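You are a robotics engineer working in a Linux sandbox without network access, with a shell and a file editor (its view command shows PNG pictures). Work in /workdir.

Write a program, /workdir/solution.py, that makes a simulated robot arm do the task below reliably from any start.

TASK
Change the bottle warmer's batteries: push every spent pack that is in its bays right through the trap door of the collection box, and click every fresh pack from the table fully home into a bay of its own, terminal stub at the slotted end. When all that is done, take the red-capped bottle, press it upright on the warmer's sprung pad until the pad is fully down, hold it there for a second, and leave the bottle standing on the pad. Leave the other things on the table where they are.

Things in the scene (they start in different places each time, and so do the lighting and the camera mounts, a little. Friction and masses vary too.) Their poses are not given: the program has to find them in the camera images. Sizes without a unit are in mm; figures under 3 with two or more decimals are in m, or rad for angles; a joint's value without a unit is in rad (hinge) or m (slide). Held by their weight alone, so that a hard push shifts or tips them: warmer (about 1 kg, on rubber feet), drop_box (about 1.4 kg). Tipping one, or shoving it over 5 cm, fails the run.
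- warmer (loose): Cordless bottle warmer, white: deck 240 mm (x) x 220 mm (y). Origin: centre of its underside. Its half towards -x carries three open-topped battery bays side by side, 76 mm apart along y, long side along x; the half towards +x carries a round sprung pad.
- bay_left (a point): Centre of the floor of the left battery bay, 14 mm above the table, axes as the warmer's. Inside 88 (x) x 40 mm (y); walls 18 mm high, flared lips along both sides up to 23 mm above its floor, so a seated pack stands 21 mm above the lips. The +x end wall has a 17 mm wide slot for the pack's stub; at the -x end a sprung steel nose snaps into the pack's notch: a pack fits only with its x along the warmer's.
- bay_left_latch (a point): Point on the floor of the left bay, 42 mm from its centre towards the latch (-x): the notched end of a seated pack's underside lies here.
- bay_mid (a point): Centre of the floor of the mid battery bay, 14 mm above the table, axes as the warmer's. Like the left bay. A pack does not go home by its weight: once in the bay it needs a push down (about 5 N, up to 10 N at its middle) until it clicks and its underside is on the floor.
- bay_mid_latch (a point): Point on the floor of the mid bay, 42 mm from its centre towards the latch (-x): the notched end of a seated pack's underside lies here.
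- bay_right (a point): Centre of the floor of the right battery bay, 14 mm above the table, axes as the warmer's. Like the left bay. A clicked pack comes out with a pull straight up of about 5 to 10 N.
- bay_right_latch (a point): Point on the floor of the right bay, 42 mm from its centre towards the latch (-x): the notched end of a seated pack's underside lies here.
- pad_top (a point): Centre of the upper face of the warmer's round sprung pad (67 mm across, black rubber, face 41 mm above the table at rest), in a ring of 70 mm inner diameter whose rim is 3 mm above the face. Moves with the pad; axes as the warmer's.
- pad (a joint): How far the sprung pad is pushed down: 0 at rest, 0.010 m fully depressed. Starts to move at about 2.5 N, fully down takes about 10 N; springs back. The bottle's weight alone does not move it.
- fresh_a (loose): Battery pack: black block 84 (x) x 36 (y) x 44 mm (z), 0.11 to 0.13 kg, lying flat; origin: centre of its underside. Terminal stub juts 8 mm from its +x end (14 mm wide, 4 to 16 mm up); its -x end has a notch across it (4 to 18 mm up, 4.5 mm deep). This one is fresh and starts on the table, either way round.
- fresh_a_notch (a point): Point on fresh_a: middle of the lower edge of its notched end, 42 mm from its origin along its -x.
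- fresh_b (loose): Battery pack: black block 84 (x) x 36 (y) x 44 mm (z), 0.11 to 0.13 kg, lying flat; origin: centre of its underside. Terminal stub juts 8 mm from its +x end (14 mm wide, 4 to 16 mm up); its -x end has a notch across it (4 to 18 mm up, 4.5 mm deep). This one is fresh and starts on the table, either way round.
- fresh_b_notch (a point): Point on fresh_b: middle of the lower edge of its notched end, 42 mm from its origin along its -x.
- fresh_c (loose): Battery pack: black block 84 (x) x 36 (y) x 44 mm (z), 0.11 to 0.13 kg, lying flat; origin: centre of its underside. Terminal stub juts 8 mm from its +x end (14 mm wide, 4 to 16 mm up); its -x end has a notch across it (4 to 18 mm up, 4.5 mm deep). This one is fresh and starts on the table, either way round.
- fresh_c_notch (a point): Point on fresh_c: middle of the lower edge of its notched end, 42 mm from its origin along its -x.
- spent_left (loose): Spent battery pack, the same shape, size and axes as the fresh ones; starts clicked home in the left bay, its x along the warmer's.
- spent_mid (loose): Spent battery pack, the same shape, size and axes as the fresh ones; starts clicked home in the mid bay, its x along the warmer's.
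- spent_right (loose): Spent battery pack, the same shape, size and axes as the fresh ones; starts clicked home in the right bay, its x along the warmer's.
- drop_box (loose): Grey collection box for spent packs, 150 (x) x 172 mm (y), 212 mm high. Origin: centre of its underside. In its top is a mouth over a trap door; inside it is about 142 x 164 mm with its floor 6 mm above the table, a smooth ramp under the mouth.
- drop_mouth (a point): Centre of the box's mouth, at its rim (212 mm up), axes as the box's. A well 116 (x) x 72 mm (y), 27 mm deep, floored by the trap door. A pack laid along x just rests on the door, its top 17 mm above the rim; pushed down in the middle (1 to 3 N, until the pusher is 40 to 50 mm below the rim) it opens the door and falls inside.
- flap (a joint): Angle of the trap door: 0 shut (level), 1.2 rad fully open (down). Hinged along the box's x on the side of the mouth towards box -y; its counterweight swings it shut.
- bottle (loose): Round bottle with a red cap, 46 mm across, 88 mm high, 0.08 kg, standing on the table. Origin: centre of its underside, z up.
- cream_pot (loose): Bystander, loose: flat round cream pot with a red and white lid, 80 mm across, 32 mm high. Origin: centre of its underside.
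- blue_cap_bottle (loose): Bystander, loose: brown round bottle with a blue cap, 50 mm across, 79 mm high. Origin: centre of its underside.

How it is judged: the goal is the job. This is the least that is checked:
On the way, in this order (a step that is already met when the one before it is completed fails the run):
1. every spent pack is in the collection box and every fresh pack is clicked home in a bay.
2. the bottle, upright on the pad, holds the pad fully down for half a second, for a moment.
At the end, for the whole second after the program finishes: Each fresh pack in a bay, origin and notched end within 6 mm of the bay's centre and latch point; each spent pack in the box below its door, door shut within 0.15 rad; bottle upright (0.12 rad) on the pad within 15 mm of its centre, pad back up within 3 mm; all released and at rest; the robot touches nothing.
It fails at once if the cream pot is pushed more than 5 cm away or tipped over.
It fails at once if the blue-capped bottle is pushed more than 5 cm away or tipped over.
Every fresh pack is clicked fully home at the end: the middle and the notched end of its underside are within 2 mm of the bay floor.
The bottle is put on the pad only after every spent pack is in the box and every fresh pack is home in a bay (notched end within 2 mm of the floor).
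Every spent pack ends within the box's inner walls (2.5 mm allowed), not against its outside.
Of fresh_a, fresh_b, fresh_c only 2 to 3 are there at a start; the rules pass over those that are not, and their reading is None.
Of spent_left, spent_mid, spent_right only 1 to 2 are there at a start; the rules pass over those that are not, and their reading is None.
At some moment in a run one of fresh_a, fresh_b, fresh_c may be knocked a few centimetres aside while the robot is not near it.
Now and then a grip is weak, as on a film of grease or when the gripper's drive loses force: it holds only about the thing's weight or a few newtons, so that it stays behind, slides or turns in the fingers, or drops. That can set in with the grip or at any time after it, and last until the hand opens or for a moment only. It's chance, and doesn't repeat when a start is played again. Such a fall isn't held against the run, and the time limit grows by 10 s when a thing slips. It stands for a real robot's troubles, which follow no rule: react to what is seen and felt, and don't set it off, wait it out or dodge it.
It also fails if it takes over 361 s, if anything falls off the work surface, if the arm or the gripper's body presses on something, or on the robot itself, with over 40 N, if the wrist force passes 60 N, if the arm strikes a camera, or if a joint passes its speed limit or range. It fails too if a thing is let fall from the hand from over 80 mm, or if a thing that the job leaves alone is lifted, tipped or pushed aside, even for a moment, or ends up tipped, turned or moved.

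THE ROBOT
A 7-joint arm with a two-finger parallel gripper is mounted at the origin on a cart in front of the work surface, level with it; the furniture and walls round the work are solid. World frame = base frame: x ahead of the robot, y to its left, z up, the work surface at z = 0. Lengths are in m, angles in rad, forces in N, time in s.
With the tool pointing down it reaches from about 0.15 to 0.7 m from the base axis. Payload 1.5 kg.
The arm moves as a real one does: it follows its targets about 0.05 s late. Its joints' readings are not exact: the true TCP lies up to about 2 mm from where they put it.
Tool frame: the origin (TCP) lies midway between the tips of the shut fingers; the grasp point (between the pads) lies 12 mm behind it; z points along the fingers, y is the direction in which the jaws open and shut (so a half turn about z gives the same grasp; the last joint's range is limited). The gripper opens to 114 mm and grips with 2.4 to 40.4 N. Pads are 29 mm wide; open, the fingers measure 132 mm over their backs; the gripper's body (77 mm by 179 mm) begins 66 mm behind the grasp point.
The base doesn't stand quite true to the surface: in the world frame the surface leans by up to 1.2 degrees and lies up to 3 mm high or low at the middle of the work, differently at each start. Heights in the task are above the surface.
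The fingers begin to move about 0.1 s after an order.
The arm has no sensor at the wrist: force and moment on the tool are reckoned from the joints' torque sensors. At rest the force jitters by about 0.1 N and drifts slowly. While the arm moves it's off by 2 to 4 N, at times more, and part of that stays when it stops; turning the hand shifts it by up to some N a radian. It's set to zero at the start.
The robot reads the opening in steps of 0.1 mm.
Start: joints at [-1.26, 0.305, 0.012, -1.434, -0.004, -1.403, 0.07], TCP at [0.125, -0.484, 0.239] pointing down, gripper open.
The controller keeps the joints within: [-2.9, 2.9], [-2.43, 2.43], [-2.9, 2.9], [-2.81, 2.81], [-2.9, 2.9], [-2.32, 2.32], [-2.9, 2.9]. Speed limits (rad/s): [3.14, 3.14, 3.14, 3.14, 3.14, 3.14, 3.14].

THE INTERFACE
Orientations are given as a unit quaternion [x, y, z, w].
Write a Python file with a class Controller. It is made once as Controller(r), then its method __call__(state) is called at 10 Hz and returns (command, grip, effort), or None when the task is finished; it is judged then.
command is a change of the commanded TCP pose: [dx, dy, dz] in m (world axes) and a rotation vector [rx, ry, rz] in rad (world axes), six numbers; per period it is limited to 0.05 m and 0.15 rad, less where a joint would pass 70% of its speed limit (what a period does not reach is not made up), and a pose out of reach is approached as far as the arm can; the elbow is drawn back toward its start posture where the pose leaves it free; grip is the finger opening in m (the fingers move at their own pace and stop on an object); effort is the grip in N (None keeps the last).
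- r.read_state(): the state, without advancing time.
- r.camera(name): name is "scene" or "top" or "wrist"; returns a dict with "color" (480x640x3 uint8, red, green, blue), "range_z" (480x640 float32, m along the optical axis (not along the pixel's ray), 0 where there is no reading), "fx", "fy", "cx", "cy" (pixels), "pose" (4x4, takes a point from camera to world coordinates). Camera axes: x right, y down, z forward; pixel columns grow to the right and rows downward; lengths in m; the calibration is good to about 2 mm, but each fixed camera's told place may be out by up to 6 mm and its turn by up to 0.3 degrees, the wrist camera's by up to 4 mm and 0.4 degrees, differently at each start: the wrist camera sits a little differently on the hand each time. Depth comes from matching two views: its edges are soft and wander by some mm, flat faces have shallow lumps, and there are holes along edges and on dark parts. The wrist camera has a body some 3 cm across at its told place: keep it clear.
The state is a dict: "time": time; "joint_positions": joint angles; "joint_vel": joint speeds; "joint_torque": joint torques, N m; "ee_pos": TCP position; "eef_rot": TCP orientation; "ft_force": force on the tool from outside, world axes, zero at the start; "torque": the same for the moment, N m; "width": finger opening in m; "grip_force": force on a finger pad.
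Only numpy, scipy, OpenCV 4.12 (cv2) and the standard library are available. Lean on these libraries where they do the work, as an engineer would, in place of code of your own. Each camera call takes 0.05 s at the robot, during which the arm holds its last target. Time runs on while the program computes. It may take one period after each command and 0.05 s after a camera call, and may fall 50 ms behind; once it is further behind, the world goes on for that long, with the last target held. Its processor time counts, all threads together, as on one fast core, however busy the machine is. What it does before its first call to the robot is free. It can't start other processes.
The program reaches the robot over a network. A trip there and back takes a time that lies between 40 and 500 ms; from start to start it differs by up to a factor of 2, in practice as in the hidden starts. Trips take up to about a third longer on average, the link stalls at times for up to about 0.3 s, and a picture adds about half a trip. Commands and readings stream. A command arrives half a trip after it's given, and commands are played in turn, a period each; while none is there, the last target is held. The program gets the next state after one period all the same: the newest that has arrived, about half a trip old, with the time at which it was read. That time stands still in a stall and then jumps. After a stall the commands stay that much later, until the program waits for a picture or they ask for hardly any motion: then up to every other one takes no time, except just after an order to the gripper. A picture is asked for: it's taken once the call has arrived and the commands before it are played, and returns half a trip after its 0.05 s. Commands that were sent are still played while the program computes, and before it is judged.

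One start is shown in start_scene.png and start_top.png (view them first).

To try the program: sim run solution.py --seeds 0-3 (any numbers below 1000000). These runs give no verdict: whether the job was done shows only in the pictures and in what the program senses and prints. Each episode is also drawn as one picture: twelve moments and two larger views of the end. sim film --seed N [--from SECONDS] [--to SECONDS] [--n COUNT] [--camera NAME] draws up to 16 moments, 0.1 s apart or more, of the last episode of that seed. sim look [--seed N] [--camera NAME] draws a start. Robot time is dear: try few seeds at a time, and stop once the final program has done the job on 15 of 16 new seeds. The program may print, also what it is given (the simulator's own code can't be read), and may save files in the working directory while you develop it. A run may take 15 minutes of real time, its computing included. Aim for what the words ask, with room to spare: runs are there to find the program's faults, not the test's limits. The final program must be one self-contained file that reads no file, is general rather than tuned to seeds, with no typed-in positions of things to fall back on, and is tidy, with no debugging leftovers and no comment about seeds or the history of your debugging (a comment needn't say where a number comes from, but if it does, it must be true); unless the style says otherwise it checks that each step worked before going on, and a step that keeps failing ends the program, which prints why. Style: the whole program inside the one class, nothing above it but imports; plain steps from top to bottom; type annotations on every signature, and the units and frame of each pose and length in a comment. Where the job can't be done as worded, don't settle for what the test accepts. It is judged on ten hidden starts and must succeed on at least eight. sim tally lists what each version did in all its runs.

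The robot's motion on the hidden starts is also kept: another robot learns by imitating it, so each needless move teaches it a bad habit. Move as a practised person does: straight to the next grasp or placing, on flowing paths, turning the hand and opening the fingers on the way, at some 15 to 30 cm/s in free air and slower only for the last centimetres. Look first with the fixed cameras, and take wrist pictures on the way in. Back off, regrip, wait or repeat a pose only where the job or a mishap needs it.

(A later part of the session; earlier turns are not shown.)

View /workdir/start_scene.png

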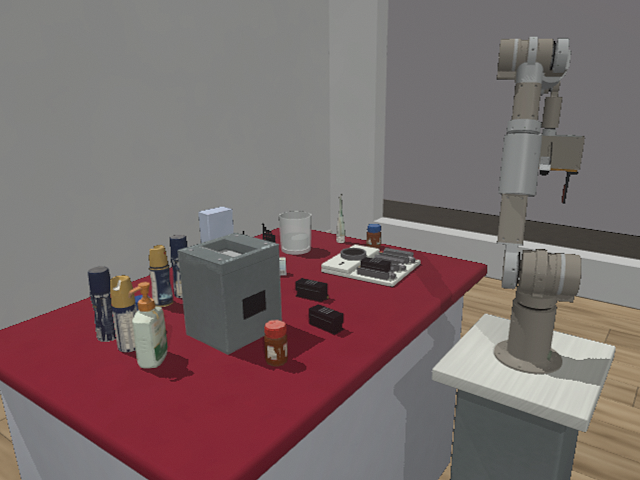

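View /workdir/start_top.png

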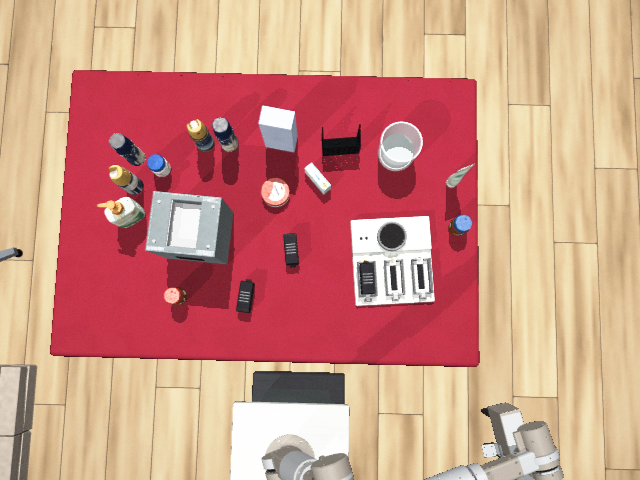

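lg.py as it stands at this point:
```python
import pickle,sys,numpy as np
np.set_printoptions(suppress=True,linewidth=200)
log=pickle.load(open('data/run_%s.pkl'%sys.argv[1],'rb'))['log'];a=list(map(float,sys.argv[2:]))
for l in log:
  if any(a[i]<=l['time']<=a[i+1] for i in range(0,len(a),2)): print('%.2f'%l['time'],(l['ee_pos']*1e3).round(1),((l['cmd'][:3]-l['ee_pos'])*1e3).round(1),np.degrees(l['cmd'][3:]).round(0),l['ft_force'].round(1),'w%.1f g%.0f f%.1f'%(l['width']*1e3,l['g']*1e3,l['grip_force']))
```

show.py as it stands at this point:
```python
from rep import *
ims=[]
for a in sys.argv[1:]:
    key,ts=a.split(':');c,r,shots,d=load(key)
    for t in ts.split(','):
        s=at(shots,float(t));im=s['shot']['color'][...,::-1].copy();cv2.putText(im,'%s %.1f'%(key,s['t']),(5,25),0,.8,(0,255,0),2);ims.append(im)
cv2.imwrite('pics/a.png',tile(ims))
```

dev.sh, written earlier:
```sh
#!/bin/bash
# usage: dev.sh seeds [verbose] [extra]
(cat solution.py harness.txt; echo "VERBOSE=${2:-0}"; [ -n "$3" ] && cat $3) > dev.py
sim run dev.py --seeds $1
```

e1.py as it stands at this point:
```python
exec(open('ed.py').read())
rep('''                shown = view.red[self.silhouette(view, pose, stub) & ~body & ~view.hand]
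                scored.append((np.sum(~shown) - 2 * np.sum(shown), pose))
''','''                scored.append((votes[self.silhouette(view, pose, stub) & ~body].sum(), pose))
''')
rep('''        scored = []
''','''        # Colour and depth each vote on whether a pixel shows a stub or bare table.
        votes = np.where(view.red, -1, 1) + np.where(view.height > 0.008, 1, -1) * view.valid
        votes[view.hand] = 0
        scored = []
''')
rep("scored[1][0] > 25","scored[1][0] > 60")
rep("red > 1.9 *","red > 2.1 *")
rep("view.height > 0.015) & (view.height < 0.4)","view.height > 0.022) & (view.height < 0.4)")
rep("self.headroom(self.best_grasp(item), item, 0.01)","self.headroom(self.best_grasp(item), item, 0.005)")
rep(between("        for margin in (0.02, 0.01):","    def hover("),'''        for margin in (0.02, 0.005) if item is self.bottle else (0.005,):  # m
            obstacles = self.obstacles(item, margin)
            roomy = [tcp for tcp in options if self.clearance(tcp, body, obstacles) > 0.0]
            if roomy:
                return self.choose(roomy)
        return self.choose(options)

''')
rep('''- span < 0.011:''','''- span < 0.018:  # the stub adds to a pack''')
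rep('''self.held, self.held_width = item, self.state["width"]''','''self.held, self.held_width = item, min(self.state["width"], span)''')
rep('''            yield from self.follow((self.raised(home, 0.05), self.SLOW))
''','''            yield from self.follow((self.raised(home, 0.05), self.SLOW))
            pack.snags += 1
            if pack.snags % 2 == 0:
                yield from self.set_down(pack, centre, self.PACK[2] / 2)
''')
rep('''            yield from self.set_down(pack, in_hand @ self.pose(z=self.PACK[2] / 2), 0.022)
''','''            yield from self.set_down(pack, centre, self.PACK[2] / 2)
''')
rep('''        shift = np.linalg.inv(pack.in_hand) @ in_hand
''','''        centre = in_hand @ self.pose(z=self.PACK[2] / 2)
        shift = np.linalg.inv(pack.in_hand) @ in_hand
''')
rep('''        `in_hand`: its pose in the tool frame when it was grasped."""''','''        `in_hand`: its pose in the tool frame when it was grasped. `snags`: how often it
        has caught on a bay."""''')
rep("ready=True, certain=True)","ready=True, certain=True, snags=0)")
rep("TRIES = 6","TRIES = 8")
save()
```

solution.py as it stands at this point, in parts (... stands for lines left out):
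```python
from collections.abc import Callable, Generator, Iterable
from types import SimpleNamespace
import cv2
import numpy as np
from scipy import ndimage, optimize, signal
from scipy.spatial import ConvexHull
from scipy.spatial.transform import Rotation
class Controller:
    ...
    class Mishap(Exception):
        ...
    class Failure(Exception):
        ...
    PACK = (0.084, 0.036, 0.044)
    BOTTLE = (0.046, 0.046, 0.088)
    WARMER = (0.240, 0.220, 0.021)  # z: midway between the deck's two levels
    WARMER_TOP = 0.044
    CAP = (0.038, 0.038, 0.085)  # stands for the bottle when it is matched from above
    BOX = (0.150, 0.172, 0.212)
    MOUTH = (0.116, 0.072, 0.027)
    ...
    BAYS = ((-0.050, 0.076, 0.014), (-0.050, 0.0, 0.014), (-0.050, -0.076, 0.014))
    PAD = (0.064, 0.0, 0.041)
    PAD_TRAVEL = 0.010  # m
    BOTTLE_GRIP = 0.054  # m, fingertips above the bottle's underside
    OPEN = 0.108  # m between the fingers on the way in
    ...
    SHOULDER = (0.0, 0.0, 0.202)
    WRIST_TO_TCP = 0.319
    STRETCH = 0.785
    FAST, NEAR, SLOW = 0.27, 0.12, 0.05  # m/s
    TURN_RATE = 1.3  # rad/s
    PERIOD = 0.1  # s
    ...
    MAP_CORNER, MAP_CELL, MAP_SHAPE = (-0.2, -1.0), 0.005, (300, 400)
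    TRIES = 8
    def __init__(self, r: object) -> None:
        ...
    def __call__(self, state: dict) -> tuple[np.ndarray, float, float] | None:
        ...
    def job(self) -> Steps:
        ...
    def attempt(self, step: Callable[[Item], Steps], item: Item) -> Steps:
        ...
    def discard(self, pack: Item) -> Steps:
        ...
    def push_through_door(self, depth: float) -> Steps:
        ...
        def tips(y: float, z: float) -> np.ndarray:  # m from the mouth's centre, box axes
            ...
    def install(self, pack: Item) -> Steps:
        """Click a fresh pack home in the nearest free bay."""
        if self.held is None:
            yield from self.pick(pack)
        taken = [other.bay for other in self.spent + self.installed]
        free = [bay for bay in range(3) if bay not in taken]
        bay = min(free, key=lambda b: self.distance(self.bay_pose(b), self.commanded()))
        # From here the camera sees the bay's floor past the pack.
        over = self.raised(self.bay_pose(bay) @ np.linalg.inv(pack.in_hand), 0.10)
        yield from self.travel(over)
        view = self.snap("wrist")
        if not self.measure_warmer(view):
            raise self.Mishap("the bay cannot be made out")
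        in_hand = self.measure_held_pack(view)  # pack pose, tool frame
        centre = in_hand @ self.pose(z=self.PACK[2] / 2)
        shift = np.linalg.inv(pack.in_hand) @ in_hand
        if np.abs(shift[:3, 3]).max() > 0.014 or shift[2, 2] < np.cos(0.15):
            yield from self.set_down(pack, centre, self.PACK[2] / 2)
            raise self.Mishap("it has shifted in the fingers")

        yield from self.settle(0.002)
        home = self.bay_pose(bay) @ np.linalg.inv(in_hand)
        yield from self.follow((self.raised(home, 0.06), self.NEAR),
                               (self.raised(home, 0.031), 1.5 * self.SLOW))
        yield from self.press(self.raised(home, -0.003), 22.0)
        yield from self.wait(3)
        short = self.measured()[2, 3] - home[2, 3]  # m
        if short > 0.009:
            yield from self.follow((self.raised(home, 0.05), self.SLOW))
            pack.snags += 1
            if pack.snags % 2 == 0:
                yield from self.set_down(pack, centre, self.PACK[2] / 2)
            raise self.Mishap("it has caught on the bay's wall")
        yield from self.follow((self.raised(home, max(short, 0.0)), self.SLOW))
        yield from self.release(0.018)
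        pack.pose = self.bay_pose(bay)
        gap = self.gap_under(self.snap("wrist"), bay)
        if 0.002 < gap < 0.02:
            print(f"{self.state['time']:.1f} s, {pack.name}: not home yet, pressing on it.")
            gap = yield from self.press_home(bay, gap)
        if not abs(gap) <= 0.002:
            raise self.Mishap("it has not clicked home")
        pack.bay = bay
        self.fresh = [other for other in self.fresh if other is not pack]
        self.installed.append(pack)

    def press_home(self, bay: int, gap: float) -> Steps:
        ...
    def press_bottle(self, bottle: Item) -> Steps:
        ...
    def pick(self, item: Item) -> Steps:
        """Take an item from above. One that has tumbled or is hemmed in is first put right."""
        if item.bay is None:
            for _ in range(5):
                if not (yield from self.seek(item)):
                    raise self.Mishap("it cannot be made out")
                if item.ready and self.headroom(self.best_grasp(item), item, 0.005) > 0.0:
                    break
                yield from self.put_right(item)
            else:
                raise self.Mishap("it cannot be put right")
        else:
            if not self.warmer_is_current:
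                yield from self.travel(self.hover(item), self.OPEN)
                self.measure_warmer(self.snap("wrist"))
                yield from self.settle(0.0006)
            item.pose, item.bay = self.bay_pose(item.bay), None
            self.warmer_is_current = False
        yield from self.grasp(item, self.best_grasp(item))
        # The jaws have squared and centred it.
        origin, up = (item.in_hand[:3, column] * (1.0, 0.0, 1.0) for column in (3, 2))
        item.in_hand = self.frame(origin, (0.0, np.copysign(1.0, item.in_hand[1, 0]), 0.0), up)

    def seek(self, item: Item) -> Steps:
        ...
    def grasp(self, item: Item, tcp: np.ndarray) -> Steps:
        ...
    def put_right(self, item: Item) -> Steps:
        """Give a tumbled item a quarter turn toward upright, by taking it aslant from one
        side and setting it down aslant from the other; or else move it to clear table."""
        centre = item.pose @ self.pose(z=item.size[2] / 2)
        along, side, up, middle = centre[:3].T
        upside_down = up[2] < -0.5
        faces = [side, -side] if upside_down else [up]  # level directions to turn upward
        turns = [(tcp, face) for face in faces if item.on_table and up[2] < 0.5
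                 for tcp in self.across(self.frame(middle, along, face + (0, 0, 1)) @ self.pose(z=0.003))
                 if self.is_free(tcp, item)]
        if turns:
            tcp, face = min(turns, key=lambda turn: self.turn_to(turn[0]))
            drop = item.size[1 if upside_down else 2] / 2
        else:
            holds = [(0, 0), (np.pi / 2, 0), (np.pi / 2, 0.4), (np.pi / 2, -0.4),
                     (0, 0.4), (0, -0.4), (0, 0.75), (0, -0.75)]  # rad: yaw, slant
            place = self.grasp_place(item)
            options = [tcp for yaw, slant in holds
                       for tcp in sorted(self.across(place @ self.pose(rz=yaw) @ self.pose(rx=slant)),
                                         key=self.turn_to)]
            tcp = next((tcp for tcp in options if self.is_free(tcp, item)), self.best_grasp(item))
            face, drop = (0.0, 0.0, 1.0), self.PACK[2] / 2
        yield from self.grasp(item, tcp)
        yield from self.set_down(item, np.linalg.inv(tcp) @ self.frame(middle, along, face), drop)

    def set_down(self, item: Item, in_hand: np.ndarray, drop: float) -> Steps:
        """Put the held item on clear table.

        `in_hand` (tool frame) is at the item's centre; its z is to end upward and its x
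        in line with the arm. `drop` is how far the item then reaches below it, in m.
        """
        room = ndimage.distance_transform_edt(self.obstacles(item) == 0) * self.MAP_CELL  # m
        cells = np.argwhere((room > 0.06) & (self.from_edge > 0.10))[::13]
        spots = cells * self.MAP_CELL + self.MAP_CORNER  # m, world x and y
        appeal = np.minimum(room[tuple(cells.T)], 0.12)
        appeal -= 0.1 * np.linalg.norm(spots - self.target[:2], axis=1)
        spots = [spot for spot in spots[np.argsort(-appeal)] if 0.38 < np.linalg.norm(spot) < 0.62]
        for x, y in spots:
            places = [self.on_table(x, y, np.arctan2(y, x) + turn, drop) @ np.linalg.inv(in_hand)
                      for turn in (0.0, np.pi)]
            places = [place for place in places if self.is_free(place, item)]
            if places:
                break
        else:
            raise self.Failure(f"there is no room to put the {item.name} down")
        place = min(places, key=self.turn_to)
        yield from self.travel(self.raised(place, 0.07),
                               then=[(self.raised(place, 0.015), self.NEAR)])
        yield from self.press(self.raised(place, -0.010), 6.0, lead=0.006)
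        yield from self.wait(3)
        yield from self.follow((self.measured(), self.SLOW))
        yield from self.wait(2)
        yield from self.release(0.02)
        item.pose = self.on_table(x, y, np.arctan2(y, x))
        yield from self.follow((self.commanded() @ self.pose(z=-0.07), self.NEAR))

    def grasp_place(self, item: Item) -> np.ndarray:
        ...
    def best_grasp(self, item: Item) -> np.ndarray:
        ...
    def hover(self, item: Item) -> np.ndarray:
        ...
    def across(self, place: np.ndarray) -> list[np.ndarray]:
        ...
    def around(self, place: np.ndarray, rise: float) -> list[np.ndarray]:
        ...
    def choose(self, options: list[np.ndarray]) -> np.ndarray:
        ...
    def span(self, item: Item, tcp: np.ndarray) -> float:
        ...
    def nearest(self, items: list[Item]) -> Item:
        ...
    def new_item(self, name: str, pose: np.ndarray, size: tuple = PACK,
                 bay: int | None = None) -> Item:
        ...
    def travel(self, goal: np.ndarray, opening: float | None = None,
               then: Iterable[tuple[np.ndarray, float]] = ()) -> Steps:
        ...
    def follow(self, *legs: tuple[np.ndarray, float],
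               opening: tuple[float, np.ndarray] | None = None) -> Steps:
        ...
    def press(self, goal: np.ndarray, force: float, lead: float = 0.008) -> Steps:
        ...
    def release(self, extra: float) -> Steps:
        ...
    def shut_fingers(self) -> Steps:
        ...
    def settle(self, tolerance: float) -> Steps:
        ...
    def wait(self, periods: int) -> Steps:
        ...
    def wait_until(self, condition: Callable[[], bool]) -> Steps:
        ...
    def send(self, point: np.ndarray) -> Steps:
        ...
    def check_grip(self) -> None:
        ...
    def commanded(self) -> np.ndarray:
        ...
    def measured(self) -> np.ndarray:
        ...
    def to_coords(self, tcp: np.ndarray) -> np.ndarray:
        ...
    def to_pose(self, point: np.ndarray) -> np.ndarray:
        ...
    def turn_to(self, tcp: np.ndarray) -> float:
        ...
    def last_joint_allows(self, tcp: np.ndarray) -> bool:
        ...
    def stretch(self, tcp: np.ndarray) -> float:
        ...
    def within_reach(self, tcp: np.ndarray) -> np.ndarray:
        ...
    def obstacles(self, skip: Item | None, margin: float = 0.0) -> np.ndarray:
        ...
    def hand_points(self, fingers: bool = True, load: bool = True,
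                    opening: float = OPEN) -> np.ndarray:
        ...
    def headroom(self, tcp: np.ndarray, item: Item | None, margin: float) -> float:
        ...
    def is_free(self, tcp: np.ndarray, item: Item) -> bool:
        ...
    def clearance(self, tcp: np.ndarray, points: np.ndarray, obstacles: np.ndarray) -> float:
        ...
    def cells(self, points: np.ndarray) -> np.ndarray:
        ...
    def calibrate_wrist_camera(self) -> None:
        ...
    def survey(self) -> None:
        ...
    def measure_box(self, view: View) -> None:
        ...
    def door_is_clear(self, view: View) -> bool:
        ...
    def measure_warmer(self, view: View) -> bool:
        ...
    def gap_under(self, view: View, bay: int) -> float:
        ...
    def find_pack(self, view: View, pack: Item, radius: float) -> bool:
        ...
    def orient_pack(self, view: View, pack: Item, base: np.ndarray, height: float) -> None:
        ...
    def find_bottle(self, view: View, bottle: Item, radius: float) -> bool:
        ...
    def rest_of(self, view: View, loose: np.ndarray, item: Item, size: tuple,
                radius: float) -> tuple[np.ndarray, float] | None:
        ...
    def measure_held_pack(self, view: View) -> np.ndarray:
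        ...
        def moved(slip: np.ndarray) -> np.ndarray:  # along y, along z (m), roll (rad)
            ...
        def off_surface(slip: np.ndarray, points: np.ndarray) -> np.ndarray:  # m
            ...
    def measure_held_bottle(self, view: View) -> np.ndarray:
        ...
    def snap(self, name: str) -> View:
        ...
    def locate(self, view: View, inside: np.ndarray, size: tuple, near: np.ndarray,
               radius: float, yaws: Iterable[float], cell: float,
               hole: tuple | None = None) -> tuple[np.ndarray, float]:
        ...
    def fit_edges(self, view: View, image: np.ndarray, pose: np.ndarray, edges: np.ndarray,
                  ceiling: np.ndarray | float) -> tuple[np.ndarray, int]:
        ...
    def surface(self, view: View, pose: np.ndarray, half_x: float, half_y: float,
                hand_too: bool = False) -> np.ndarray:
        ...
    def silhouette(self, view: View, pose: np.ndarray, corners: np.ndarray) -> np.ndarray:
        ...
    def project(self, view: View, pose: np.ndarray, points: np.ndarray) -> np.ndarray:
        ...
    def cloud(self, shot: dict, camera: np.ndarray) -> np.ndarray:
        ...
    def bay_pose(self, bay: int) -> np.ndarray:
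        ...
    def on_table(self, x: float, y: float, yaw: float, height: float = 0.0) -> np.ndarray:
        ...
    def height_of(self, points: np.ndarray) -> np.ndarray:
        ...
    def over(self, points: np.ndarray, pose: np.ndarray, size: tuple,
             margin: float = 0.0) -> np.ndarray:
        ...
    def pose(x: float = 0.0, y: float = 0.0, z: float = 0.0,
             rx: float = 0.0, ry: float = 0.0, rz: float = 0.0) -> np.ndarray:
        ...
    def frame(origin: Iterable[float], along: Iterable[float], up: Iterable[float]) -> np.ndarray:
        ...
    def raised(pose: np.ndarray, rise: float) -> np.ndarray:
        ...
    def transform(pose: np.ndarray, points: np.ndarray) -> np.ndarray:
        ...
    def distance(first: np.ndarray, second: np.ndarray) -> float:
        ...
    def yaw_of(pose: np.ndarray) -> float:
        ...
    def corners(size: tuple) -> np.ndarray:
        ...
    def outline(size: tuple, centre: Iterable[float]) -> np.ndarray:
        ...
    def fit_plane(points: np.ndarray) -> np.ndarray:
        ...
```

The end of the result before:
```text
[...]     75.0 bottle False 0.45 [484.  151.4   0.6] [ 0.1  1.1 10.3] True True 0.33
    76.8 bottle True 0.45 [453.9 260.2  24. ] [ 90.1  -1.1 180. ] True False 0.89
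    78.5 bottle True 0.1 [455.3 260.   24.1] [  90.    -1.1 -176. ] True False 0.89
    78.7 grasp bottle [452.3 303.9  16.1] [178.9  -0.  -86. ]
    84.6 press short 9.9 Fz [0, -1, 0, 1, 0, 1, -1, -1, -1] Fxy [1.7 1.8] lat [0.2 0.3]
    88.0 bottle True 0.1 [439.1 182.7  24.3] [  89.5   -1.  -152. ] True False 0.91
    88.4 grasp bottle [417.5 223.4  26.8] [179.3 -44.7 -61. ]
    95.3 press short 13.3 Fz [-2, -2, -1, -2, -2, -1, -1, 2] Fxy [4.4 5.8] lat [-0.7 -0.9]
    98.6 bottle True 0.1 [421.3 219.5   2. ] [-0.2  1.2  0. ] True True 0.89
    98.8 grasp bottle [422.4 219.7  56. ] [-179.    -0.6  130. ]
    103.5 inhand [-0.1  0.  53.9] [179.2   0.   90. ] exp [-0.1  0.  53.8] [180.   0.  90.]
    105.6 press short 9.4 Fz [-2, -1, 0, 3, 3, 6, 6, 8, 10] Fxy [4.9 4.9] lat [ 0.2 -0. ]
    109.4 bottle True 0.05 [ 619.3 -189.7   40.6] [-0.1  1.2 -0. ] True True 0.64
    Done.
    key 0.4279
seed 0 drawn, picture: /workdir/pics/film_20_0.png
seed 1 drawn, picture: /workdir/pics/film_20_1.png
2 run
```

```bash
cd /workdir; cat > e1.py <<'E'
exec(open('ed.py').read())
rep(between("        centre = item.pose @ self.pose(z=item.size[2] / 2)\n        along, side","        else:\n            holds"),'''        along, _, up, middle = (item.pose @ self.pose(z=item.size[2] / 2))[:3].T
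        turns = self.quarter_turns(item) if item.on_table else []
        if turns:
            tcp, face = min(turns, key=lambda turn: self.turn_to(turn[0]))
            drop = item.size[1 if up[2] < -0.5 else 2] / 2
''')
rep('''    def set_down(self''','''    def quarter_turns(self, item: Item) -> list[tuple[np.ndarray, np.ndarray]]:
        """The free slanted TCP poses on a tumbled item, each with the level direction
        (world frame) that it lets the hand turn upward."""
        along, side, up, middle = (item.pose @ self.pose(z=item.size[2] / 2))[:3].T
        faces = [] if up[2] > 0.5 else [side, -side] if up[2] < -0.5 else [up]
        slants = [self.frame(middle, along, face + (0.0, 0.0, 1.0)) for face in faces]
        return [(tcp, face) for face, slant in zip(faces, slants)
                for tcp in self.across(slant @ self.pose(z=0.003)) if self.is_free(tcp, item)]

    def set_down(self''')
rep(between("        for x, y in spots:","        yield from self.travel(self.raised(place, 0.07)"),'''        options = (place for x, y in spots for place in sorted(
            (self.on_table(x, y, np.arctan2(y, x) + turn, drop) @ np.linalg.inv(in_hand)
             for turn in (0.0, np.pi)), key=self.turn_to))
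        for place in options:
            item.pose = place @ item.in_hand
            # An item that is not yet upright needs room for its next quarter turn.
            if self.is_free(place, item) and (item.pose[2, 2] > 0.5 or self.quarter_turns(item)):
                break
        else:
            raise self.Failure(f"there is no room to put the {item.name} down")
''')
rep('''        item.pose = self.on_table(x, y, np.arctan2(y, x))
''','')
rep('''                raise self.Mishap("it cannot be put right")''','''                raise self.Failure(f"the {item.name} cannot be put right")''')
rep('''        centre = in_hand @ self.pose(z=self.PACK[2] / 2)
        shift = np.linalg.inv(pack.in_hand) @ in_hand
''','''        shift = np.linalg.inv(pack.in_hand) @ in_hand
        centre = in_hand @ self.pose(z=self.PACK[2] / 2)
''')
rep('''        if np.abs(shift[:3, 3]).max() > 0.014 or shift[2, 2] < np.cos(0.15):
''','''        if np.abs(shift[:3, 3]).max() > 0.014 or shift[2, 2] < np.cos(0.15):
            pack.in_hand = in_hand
''')
save()
E
python3 e1.py; cat > inj2.txt <<'E'
Logged=Controller
class Controller(Logged):
    def inject(s,out):
        if not hasattr(s,'done'): s.done=set(); s.left=0; s.weak=False
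        if s.held is None: s.weak=False
        else:
            n=s.held.name; W=s.distance(s.commanded(),s.warmer)<.11; z=s.target[2]
            if n=='spent pack' and 'a' not in s.done and s.distance(s.commanded(),s.box)<.02 and z<.26: s.done.add('a'); s.left=2; s.note('INJECT drop over box')
            if n=='fresh pack' and 'b' not in s.done and W and z<.08: s.done.add('b'); s.weak=True; s.note('INJECT weak')
            elif n=='fresh pack' and 'b' in s.done and not s.weak and 'c' not in s.done and W and z<.115: s.done.add('c'); s.left=2; s.note('INJECT drop over bay')
            if n=='bottle' and 'd' not in s.done and W and z<.12: s.done.add('d'); s.weak=True; s.note('INJECT weak')
        if s.left: s.left-=1; return out[0],s.held_width+.006,out[2]
        return out[0],out[1],2.4 if s.weak else out[2]
E
./dev.sh 0 1 inj.txt | grep -v -e settle -e edges -e 'press short'| cut -c1-150; ./dev.sh 9 1 inj2.txt | grep -v -e settle -e edges | cut -c1-150
```

```text
seed 0: ran (68.82 s, 1.75 s of it while the program computed)
  peaks (forces smoothed over 0.04 s; joint_speed as a share of its limit): {'wrist_N': 17.87, 'joint_speed': 0.66}
  printed:
    0.0 mount [-2.6  1.1 -1.1] spent [2] fresh 2 W [ 565.3 -258.7    6.8] [  0.6   0.2 -10. ] B [647.8 290.6  12.8] [0.6 0.1 2. ]
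    3.5 grasp spent pack [ 500.  -322.8   36. ] [ 180.     0.8 -100.8]
    6.5 INJECT spent pack [ 0.513 -0.269  0.106]
    7.2 s, spent pack: it has slipped from the fingers.
    8.1 pack True 0.1 [ 524.5 -218.5   30.9] [ 0.8 -0.3 14. ] False True True 0.6
    9.4 pack True 0.1 [ 522.7 -218.3   31.1] [ 0.9 -0.1 14. ] False True True 0.63
    9.7 grasp spent pack [ 522.8 -218.6   53.1] [-179.7    0.8  -76. ]
    14.9 box [640.3 293.6   6.4] [ 0.6 -0.2  5. ] 0.51
    14.9 inhand [-0.1  0.  22.3] [179.8   0.  -90. ] exp [ 0.2  0.  21.9] [-179.9    0.   -90. ]
    20.8 box [635.9 286.1   6.3] [ 0.6 -0.2  5. ] 0.77
    20.8 door True 10860 [-0.9 -0.5  0.1  0.8  1.2]
    23.0 pack True 0.1 [446.  131.5   4.8] [ -0.6  -0.  166.8] True True True 0.94
    23.3 grasp fresh pack [445.9 131.3  26.8] [ 180.     0.6 -103.2]
    26.9 INJECT fresh pack [0.477 0.018 0.11 ]
    27.8 s, fresh pack: it has slipped from the fingers.
    28.6 pack False 0.1 [490.6 -33.4   3.2] [ -0.3  -0.5 106.4] True True True 0.26
    28.6 pack True 0.45 [486.2  60.4  61.5] [ 2.9 18.8 74. ] False False True 0.65
    30.4 pack False 0.1 [486.2  60.4  61.5] [ 2.9 18.8 74. ] False False True 0.48
    30.4 pack False 0.45 [486.2  60.4  61.5] [ 2.9 18.8 74. ] False False True 0.49
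    32.2 pack True 0.45 [491.6 103.4  45.1] [ 0.7 -0.3 82. ] False False True 0.55
    33.6 pack False 0.1 [491.6 103.4  45.1] [ 0.7 -0.3 82. ] False False True 0.45
    33.6 pack False 0.45 [491.6 103.4  45.1] [ 0.7 -0.3 82. ] False False True 0.51
    35.2 pack False 0.45 [491.6 103.4  45.1] [ 0.7 -0.3 82. ] False False True 0.46
    35.2 pack False 0.8 [491.6 103.4  45.1] [ 0.7 -0.3 82. ] False False True 0.52
    35.2 s, fresh pack: it cannot be made out.
    36.9 pack False 0.1 [491.6 103.4  45.1] [ 0.7 -0.3 82. ] False False True 0.45
    36.9 pack False 0.45 [491.6 103.4  45.1] [ 0.7 -0.3 82. ] False False True 0.47
    38.7 pack False 0.45 [491.6 103.4  45.1] [ 0.7 -0.3 82. ] False False True 0.47
    38.7 pack True 0.8 [ 624.  -266.2    6. ] [ 1.2 -0.3 22. ] False False True 0.55
    41.4 pack False 0.1 [ 624.  -266.2    6. ] [ 1.2 -0.3 22. ] False False True 0.0
    41.4 pack True 0.45 [489.1  72.4  54.9] [ 6.5 14.4 78. ] False False True 0.6
    43.8 pack False 0.1 [489.1  72.4  54.9] [ 6.5 14.4 78. ] False False True 0.47
    43.8 pack True 0.45 [ 631.3 -265.     6.2] [  3.4   2.  -38. ] False False True 0.59
    43.8 s, fresh pack: it cannot be made out.
    46.3 pack False 0.1 [ 631.3 -265.     6.2] [  3.4   2.  -38. ] False False True 0.0
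    46.3 pack True 0.45 [490.8  86.   51.3] [ 6.7 15.  78. ] False False True 0.58
    48.9 pack False 0.1 [490.8  86.   51.3] [ 6.7 15.  78. ] False False True 0.45
    48.9 pack False 0.45 [490.8  86.   51.3] [ 6.7 15.  78. ] False False True 0.53
    50.5 pack False 0.45 [490.8  86.   51.3] [ 6.7 15.  78. ] False False True 0.49
    50.5 pack False 0.8 [490.8  86.   51.3] [ 6.7 15.  78. ] False False True 0.54
    50.5 s, fresh pack: it cannot be made out.
    52.2 pack False 0.1 [490.8  86.   51.3] [ 6.7 15.  78. ] False False True 0.45
    52.2 pack True 0.45 [ 624.7 -264.1    6.1] [ 2.8 -0.4 10. ] False False True 0.56
    54.6 pack False 0.1 [ 624.7 -264.1    6.1] [ 2.8 -0.4 10. ] False False True 0.0
    54.6 pack False 0.45 [ 624.7 -264.1    6.1] [ 2.8 -0.4 10. ] False False True 0.54
    56.4 pack False 0.45 [ 624.7 -264.1    6.1] [ 2.8 -0.4 10. ] False False True 0.29
    56.4 pack False 0.8 [ 624.7 -264.1    6.1] [ 2.8 -0.4 10. ] False False True 0.52
    56.4 s, fresh pack: it cannot be made out.
    58.2 pack False 0.1 [ 624.7 -264.1    6.1] [ 2.8 -0.4 10. ] False False True 0.0
    58.2 pack False 0.45 [ 624.7 -264.1    6.1] [ 2.8 -0.4 10. ] False False True 0.54
    59.9 pack False 0.45 [ 624.7 -264.1    6.1] [ 2.8 -0.4 10. ] False False True 0.29
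    59.9 pack False 0.8 [ 624.7 -264.1    6.1] [ 2.8 -0.4 10. ] False False True 0.52
    59.9 s, fresh pack: it cannot be made out.
    61.7 pack False 0.1 [ 624.7 -264.1    6.1] [ 2.8 -0.4 10. ] False False True 0.0
    61.7 pack False 0.45 [ 624.7 -264.1    6.1] [ 2.8 -0.4 10. ] False False True 0.53
    63.4 pack False 0.45 [ 624.7 -264.1    6.1] [ 2.8 -0.4 10. ] False False True 0.3
    63.4 pack False 0.8 [ 624.7 -264.1    6.1] [ 2.8 -0.4 10. ] False False True 0.52
    63.4 s, fresh pack: it cannot be made out.
    65.2 pack False 0.1 [ 624.7 -264.1    6.1] [ 2.8 -0.4 10. ] False False True 0.0
    65.2 pack False 0.45 [ 624.7 -264.1    6.1] [ 2.8 -0.4 10. ] False False True 0.54
    66.9 pack False 0.45 [ 624.7 -264.1    6.1] [ 2.8 -0.4 10. ] False False True 0.29
    66.9 pack False 0.8 [ 624.7 -264.1    6.1] [ 2.8 -0.4 10. ] False False True 0.51
    66.9 s, fresh pack: it cannot be made out.
    Giving up: 8 tries with the fresh pack went wrong.
    key 0.4016
seed 0 drawn, picture: /workdir/pics/film_21_0.png
1 run
seed 9: ran (22.13 s, 0.42 s of it while the program computed)
  peaks (forces smoothed over 0.04 s; joint_speed as a share of its limit): {'wrist_N': 47.17, 'joint_speed': 0.26}
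  printed:
    0.0 mount [-0.9  1.3 -0. ] spent [1] fresh 3 W [ 582.2 -251.9    1.6] [-0.3  0.8  6. ] B [647.1 297.2  -3.3] [-0.3  0.8 10. ]
    3.9 grasp spent pack [ 524.8 -261.4   36.9] [178.9  -0.5 -83.6]
    9.4 box [639.6 297.2  -4.7] [-0.6  1.1  7. ] 0.56
    9.4 inhand [-0.1  0.  21.1] [180.   0. -90.] exp [ 0.3 -0.  21.7] [180.   0. -90.]
    9.9 INJECT drop over box
    10.5 s, spent pack: it has slipped from the fingers.
    11.7 s, spent pack: the hand has run into something.
    13.3 s, spent pack: the hand has run into something.
    14.8 s, spent pack: the hand has run into something.
    16.3 s, spent pack: the hand has run into something.
    17.8 s, spent pack: the hand has run into something.
    19.3 s, spent pack: the hand has run into something.
    20.8 s, spent pack: the hand has run into something.
    Giving up: 8 tries with the spent pack went wrong.
    key 0.3973
seed 9 drawn, picture: /workdir/pics/film_22_9.png
1 run
```

```bash
cd /workdir; python3 lg.py 0.3973 9.8 12; python3 show.py 0.4016:28.6,30.4,33.6; sim film --seed 9 --from 9.9 --to 13 --n 8 --camera wrist; python3 -c "
import cv2,numpy as np,glob
a=cv2.imread('pics/a.png');b=cv2.imread(sorted(glob.glob('pics/part_*_9.png'))[-1]);b=cv2.resize(b,(1920,int(b.shape[0]*1.6)));cv2.imwrite('pics/a.png',np.vstack([a,b]))"
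```

View /workdir/pics/a.png

```text
9.86 [650.  299.4 268.6] [ -3.5   0.2 -14.4] [  1.  -4. -82.] [-0.7 -0.8 -0.9] w83.8 g0 f30.0
9.96 [650.2 298.7 265.7] [ -6.2   1.1 -22.2] [  1.  -2. -83.] [ 0.8 -0.3 -2.3] w83.8 g0 f30.0
10.06 [648.6 297.3 257.2] [ -5.3   2.5 -22.4] [  0.  -2. -83.] [ 0.6  0.1 -0.2] w84.7 g0 f0.0
10.16 [646.6 296.3 246.3] [ -3.4   3.5 -19.2] [  0.  -1. -83.] [-0.9 -0.9  0.3] w89.1 g0 f0.0
10.26 [645.2 297.2 236.8] [ -2.    2.6 -17.4] [ -0.  -0. -83.] [ 0.3  0.1 -0.9] w88.9 g0 f0.0
10.36 [644.2 299.  229.1] [ -1.    0.8 -17.3] [ -0.   0. -83.] [ 0.7 -1.4 -1.9] w80.3 g0 f0.0
10.46 [643.4 300.7 221.6] [-0.2 -0.9 -9.9] [ -0.   0. -83.] [ 0.2  0.6 -1.7] w69.3 g108 f0.0
10.56 [642.5 302.1 213.7] [ 0.3 -2.4 -3.4] [ -0.   0. -83.] [-0.7 -1.2 -0.1] w58.0 g108 f0.0
10.66 [642.9 301.8 211.3] [-1.6 -2.1 -6.3] [ -0.   0. -83.] [-0.5 -0.2 -0.9] w50.4 g108 f0.0
10.76 [643.  301.  209.8] [ -5.   -1.5 -16. ] [ -0.   0. -83.] [ 0.1 -0.1  0.3] w59.2 g108 f0.0
10.86 [642.1 300.2 202.7] [ -8.5  -1.  -24.5] [ -1.   1. -83.] [-1.1 -0.6 -0.4] w70.1 g108 f0.0
10.96 [640.  299.1 192.4] [-10.9  -0.2 -29.8] [ -1.   1. -83.] [-0.5 -0.5  0.1] w81.4 g108 f0.0
11.06 [637.1 298.  178.4] [-11.2   0.6 -27. ] [ -1.   1. -83.] [ 0.2 -0.5  5. ] w92.6 g108 f4.4
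11.16 [638.1 298.3 174.4] [-13.8   0.2 -28.3] [ -1.   1. -83.] [ 3.1  2.2 21.9] w97.2 g108 f31.0
11.26 [637.  298.  174.4] [-12.6   0.5 -28.3] [ -1.   1. -83.] [ 5.7  0.4 35.3] w97.1 g108 f31.9
11.36 [638.2 298.2 173.2] [-13.8   0.3 -27.1] [ -1.   1. -83.] [ 6.5  2.8 36.6] w96.7 g108 f31.6
11.46 [638.4 298.3 173. ] [-14.    0.3 -26.9] [ -1.   1. -83.] [ 5.8  1.6 36.5] w96.7 g108 f31.6
11.56 [638.3 298.2 173. ] [ 0.  0. 10.] [  0.  -2. -83.] [ 6.   1.3 36.2] w96.7 g108 f31.6
11.66 [638.3 298.2 173. ] [ 0.  0. 10.] [  0.  -2. -83.] [ 5.9  1.2 36.1] w96.7 g108 f31.6
11.76 [638.4 298.2 173.2] [-0.1  0.  10.2] [  0.  -2. -83.] [ 5.8  1.9 16.5] w96.7 g108 f31.1
11.86 [636.  296.  172.6] [ 2.3  2.3 12.5] [  0.  -2. -83.] [ 0.4 -0.4 18.5] w96.7 g108 f31.4
11.96 [636.  295.9 172.6] [ 2.3  2.3 16. ] [  0.  -2. -83.] [ 3.  -1.4 18. ] w96.7 g108 f31.3
picture: /workdir/pics/part_2_9.png
```

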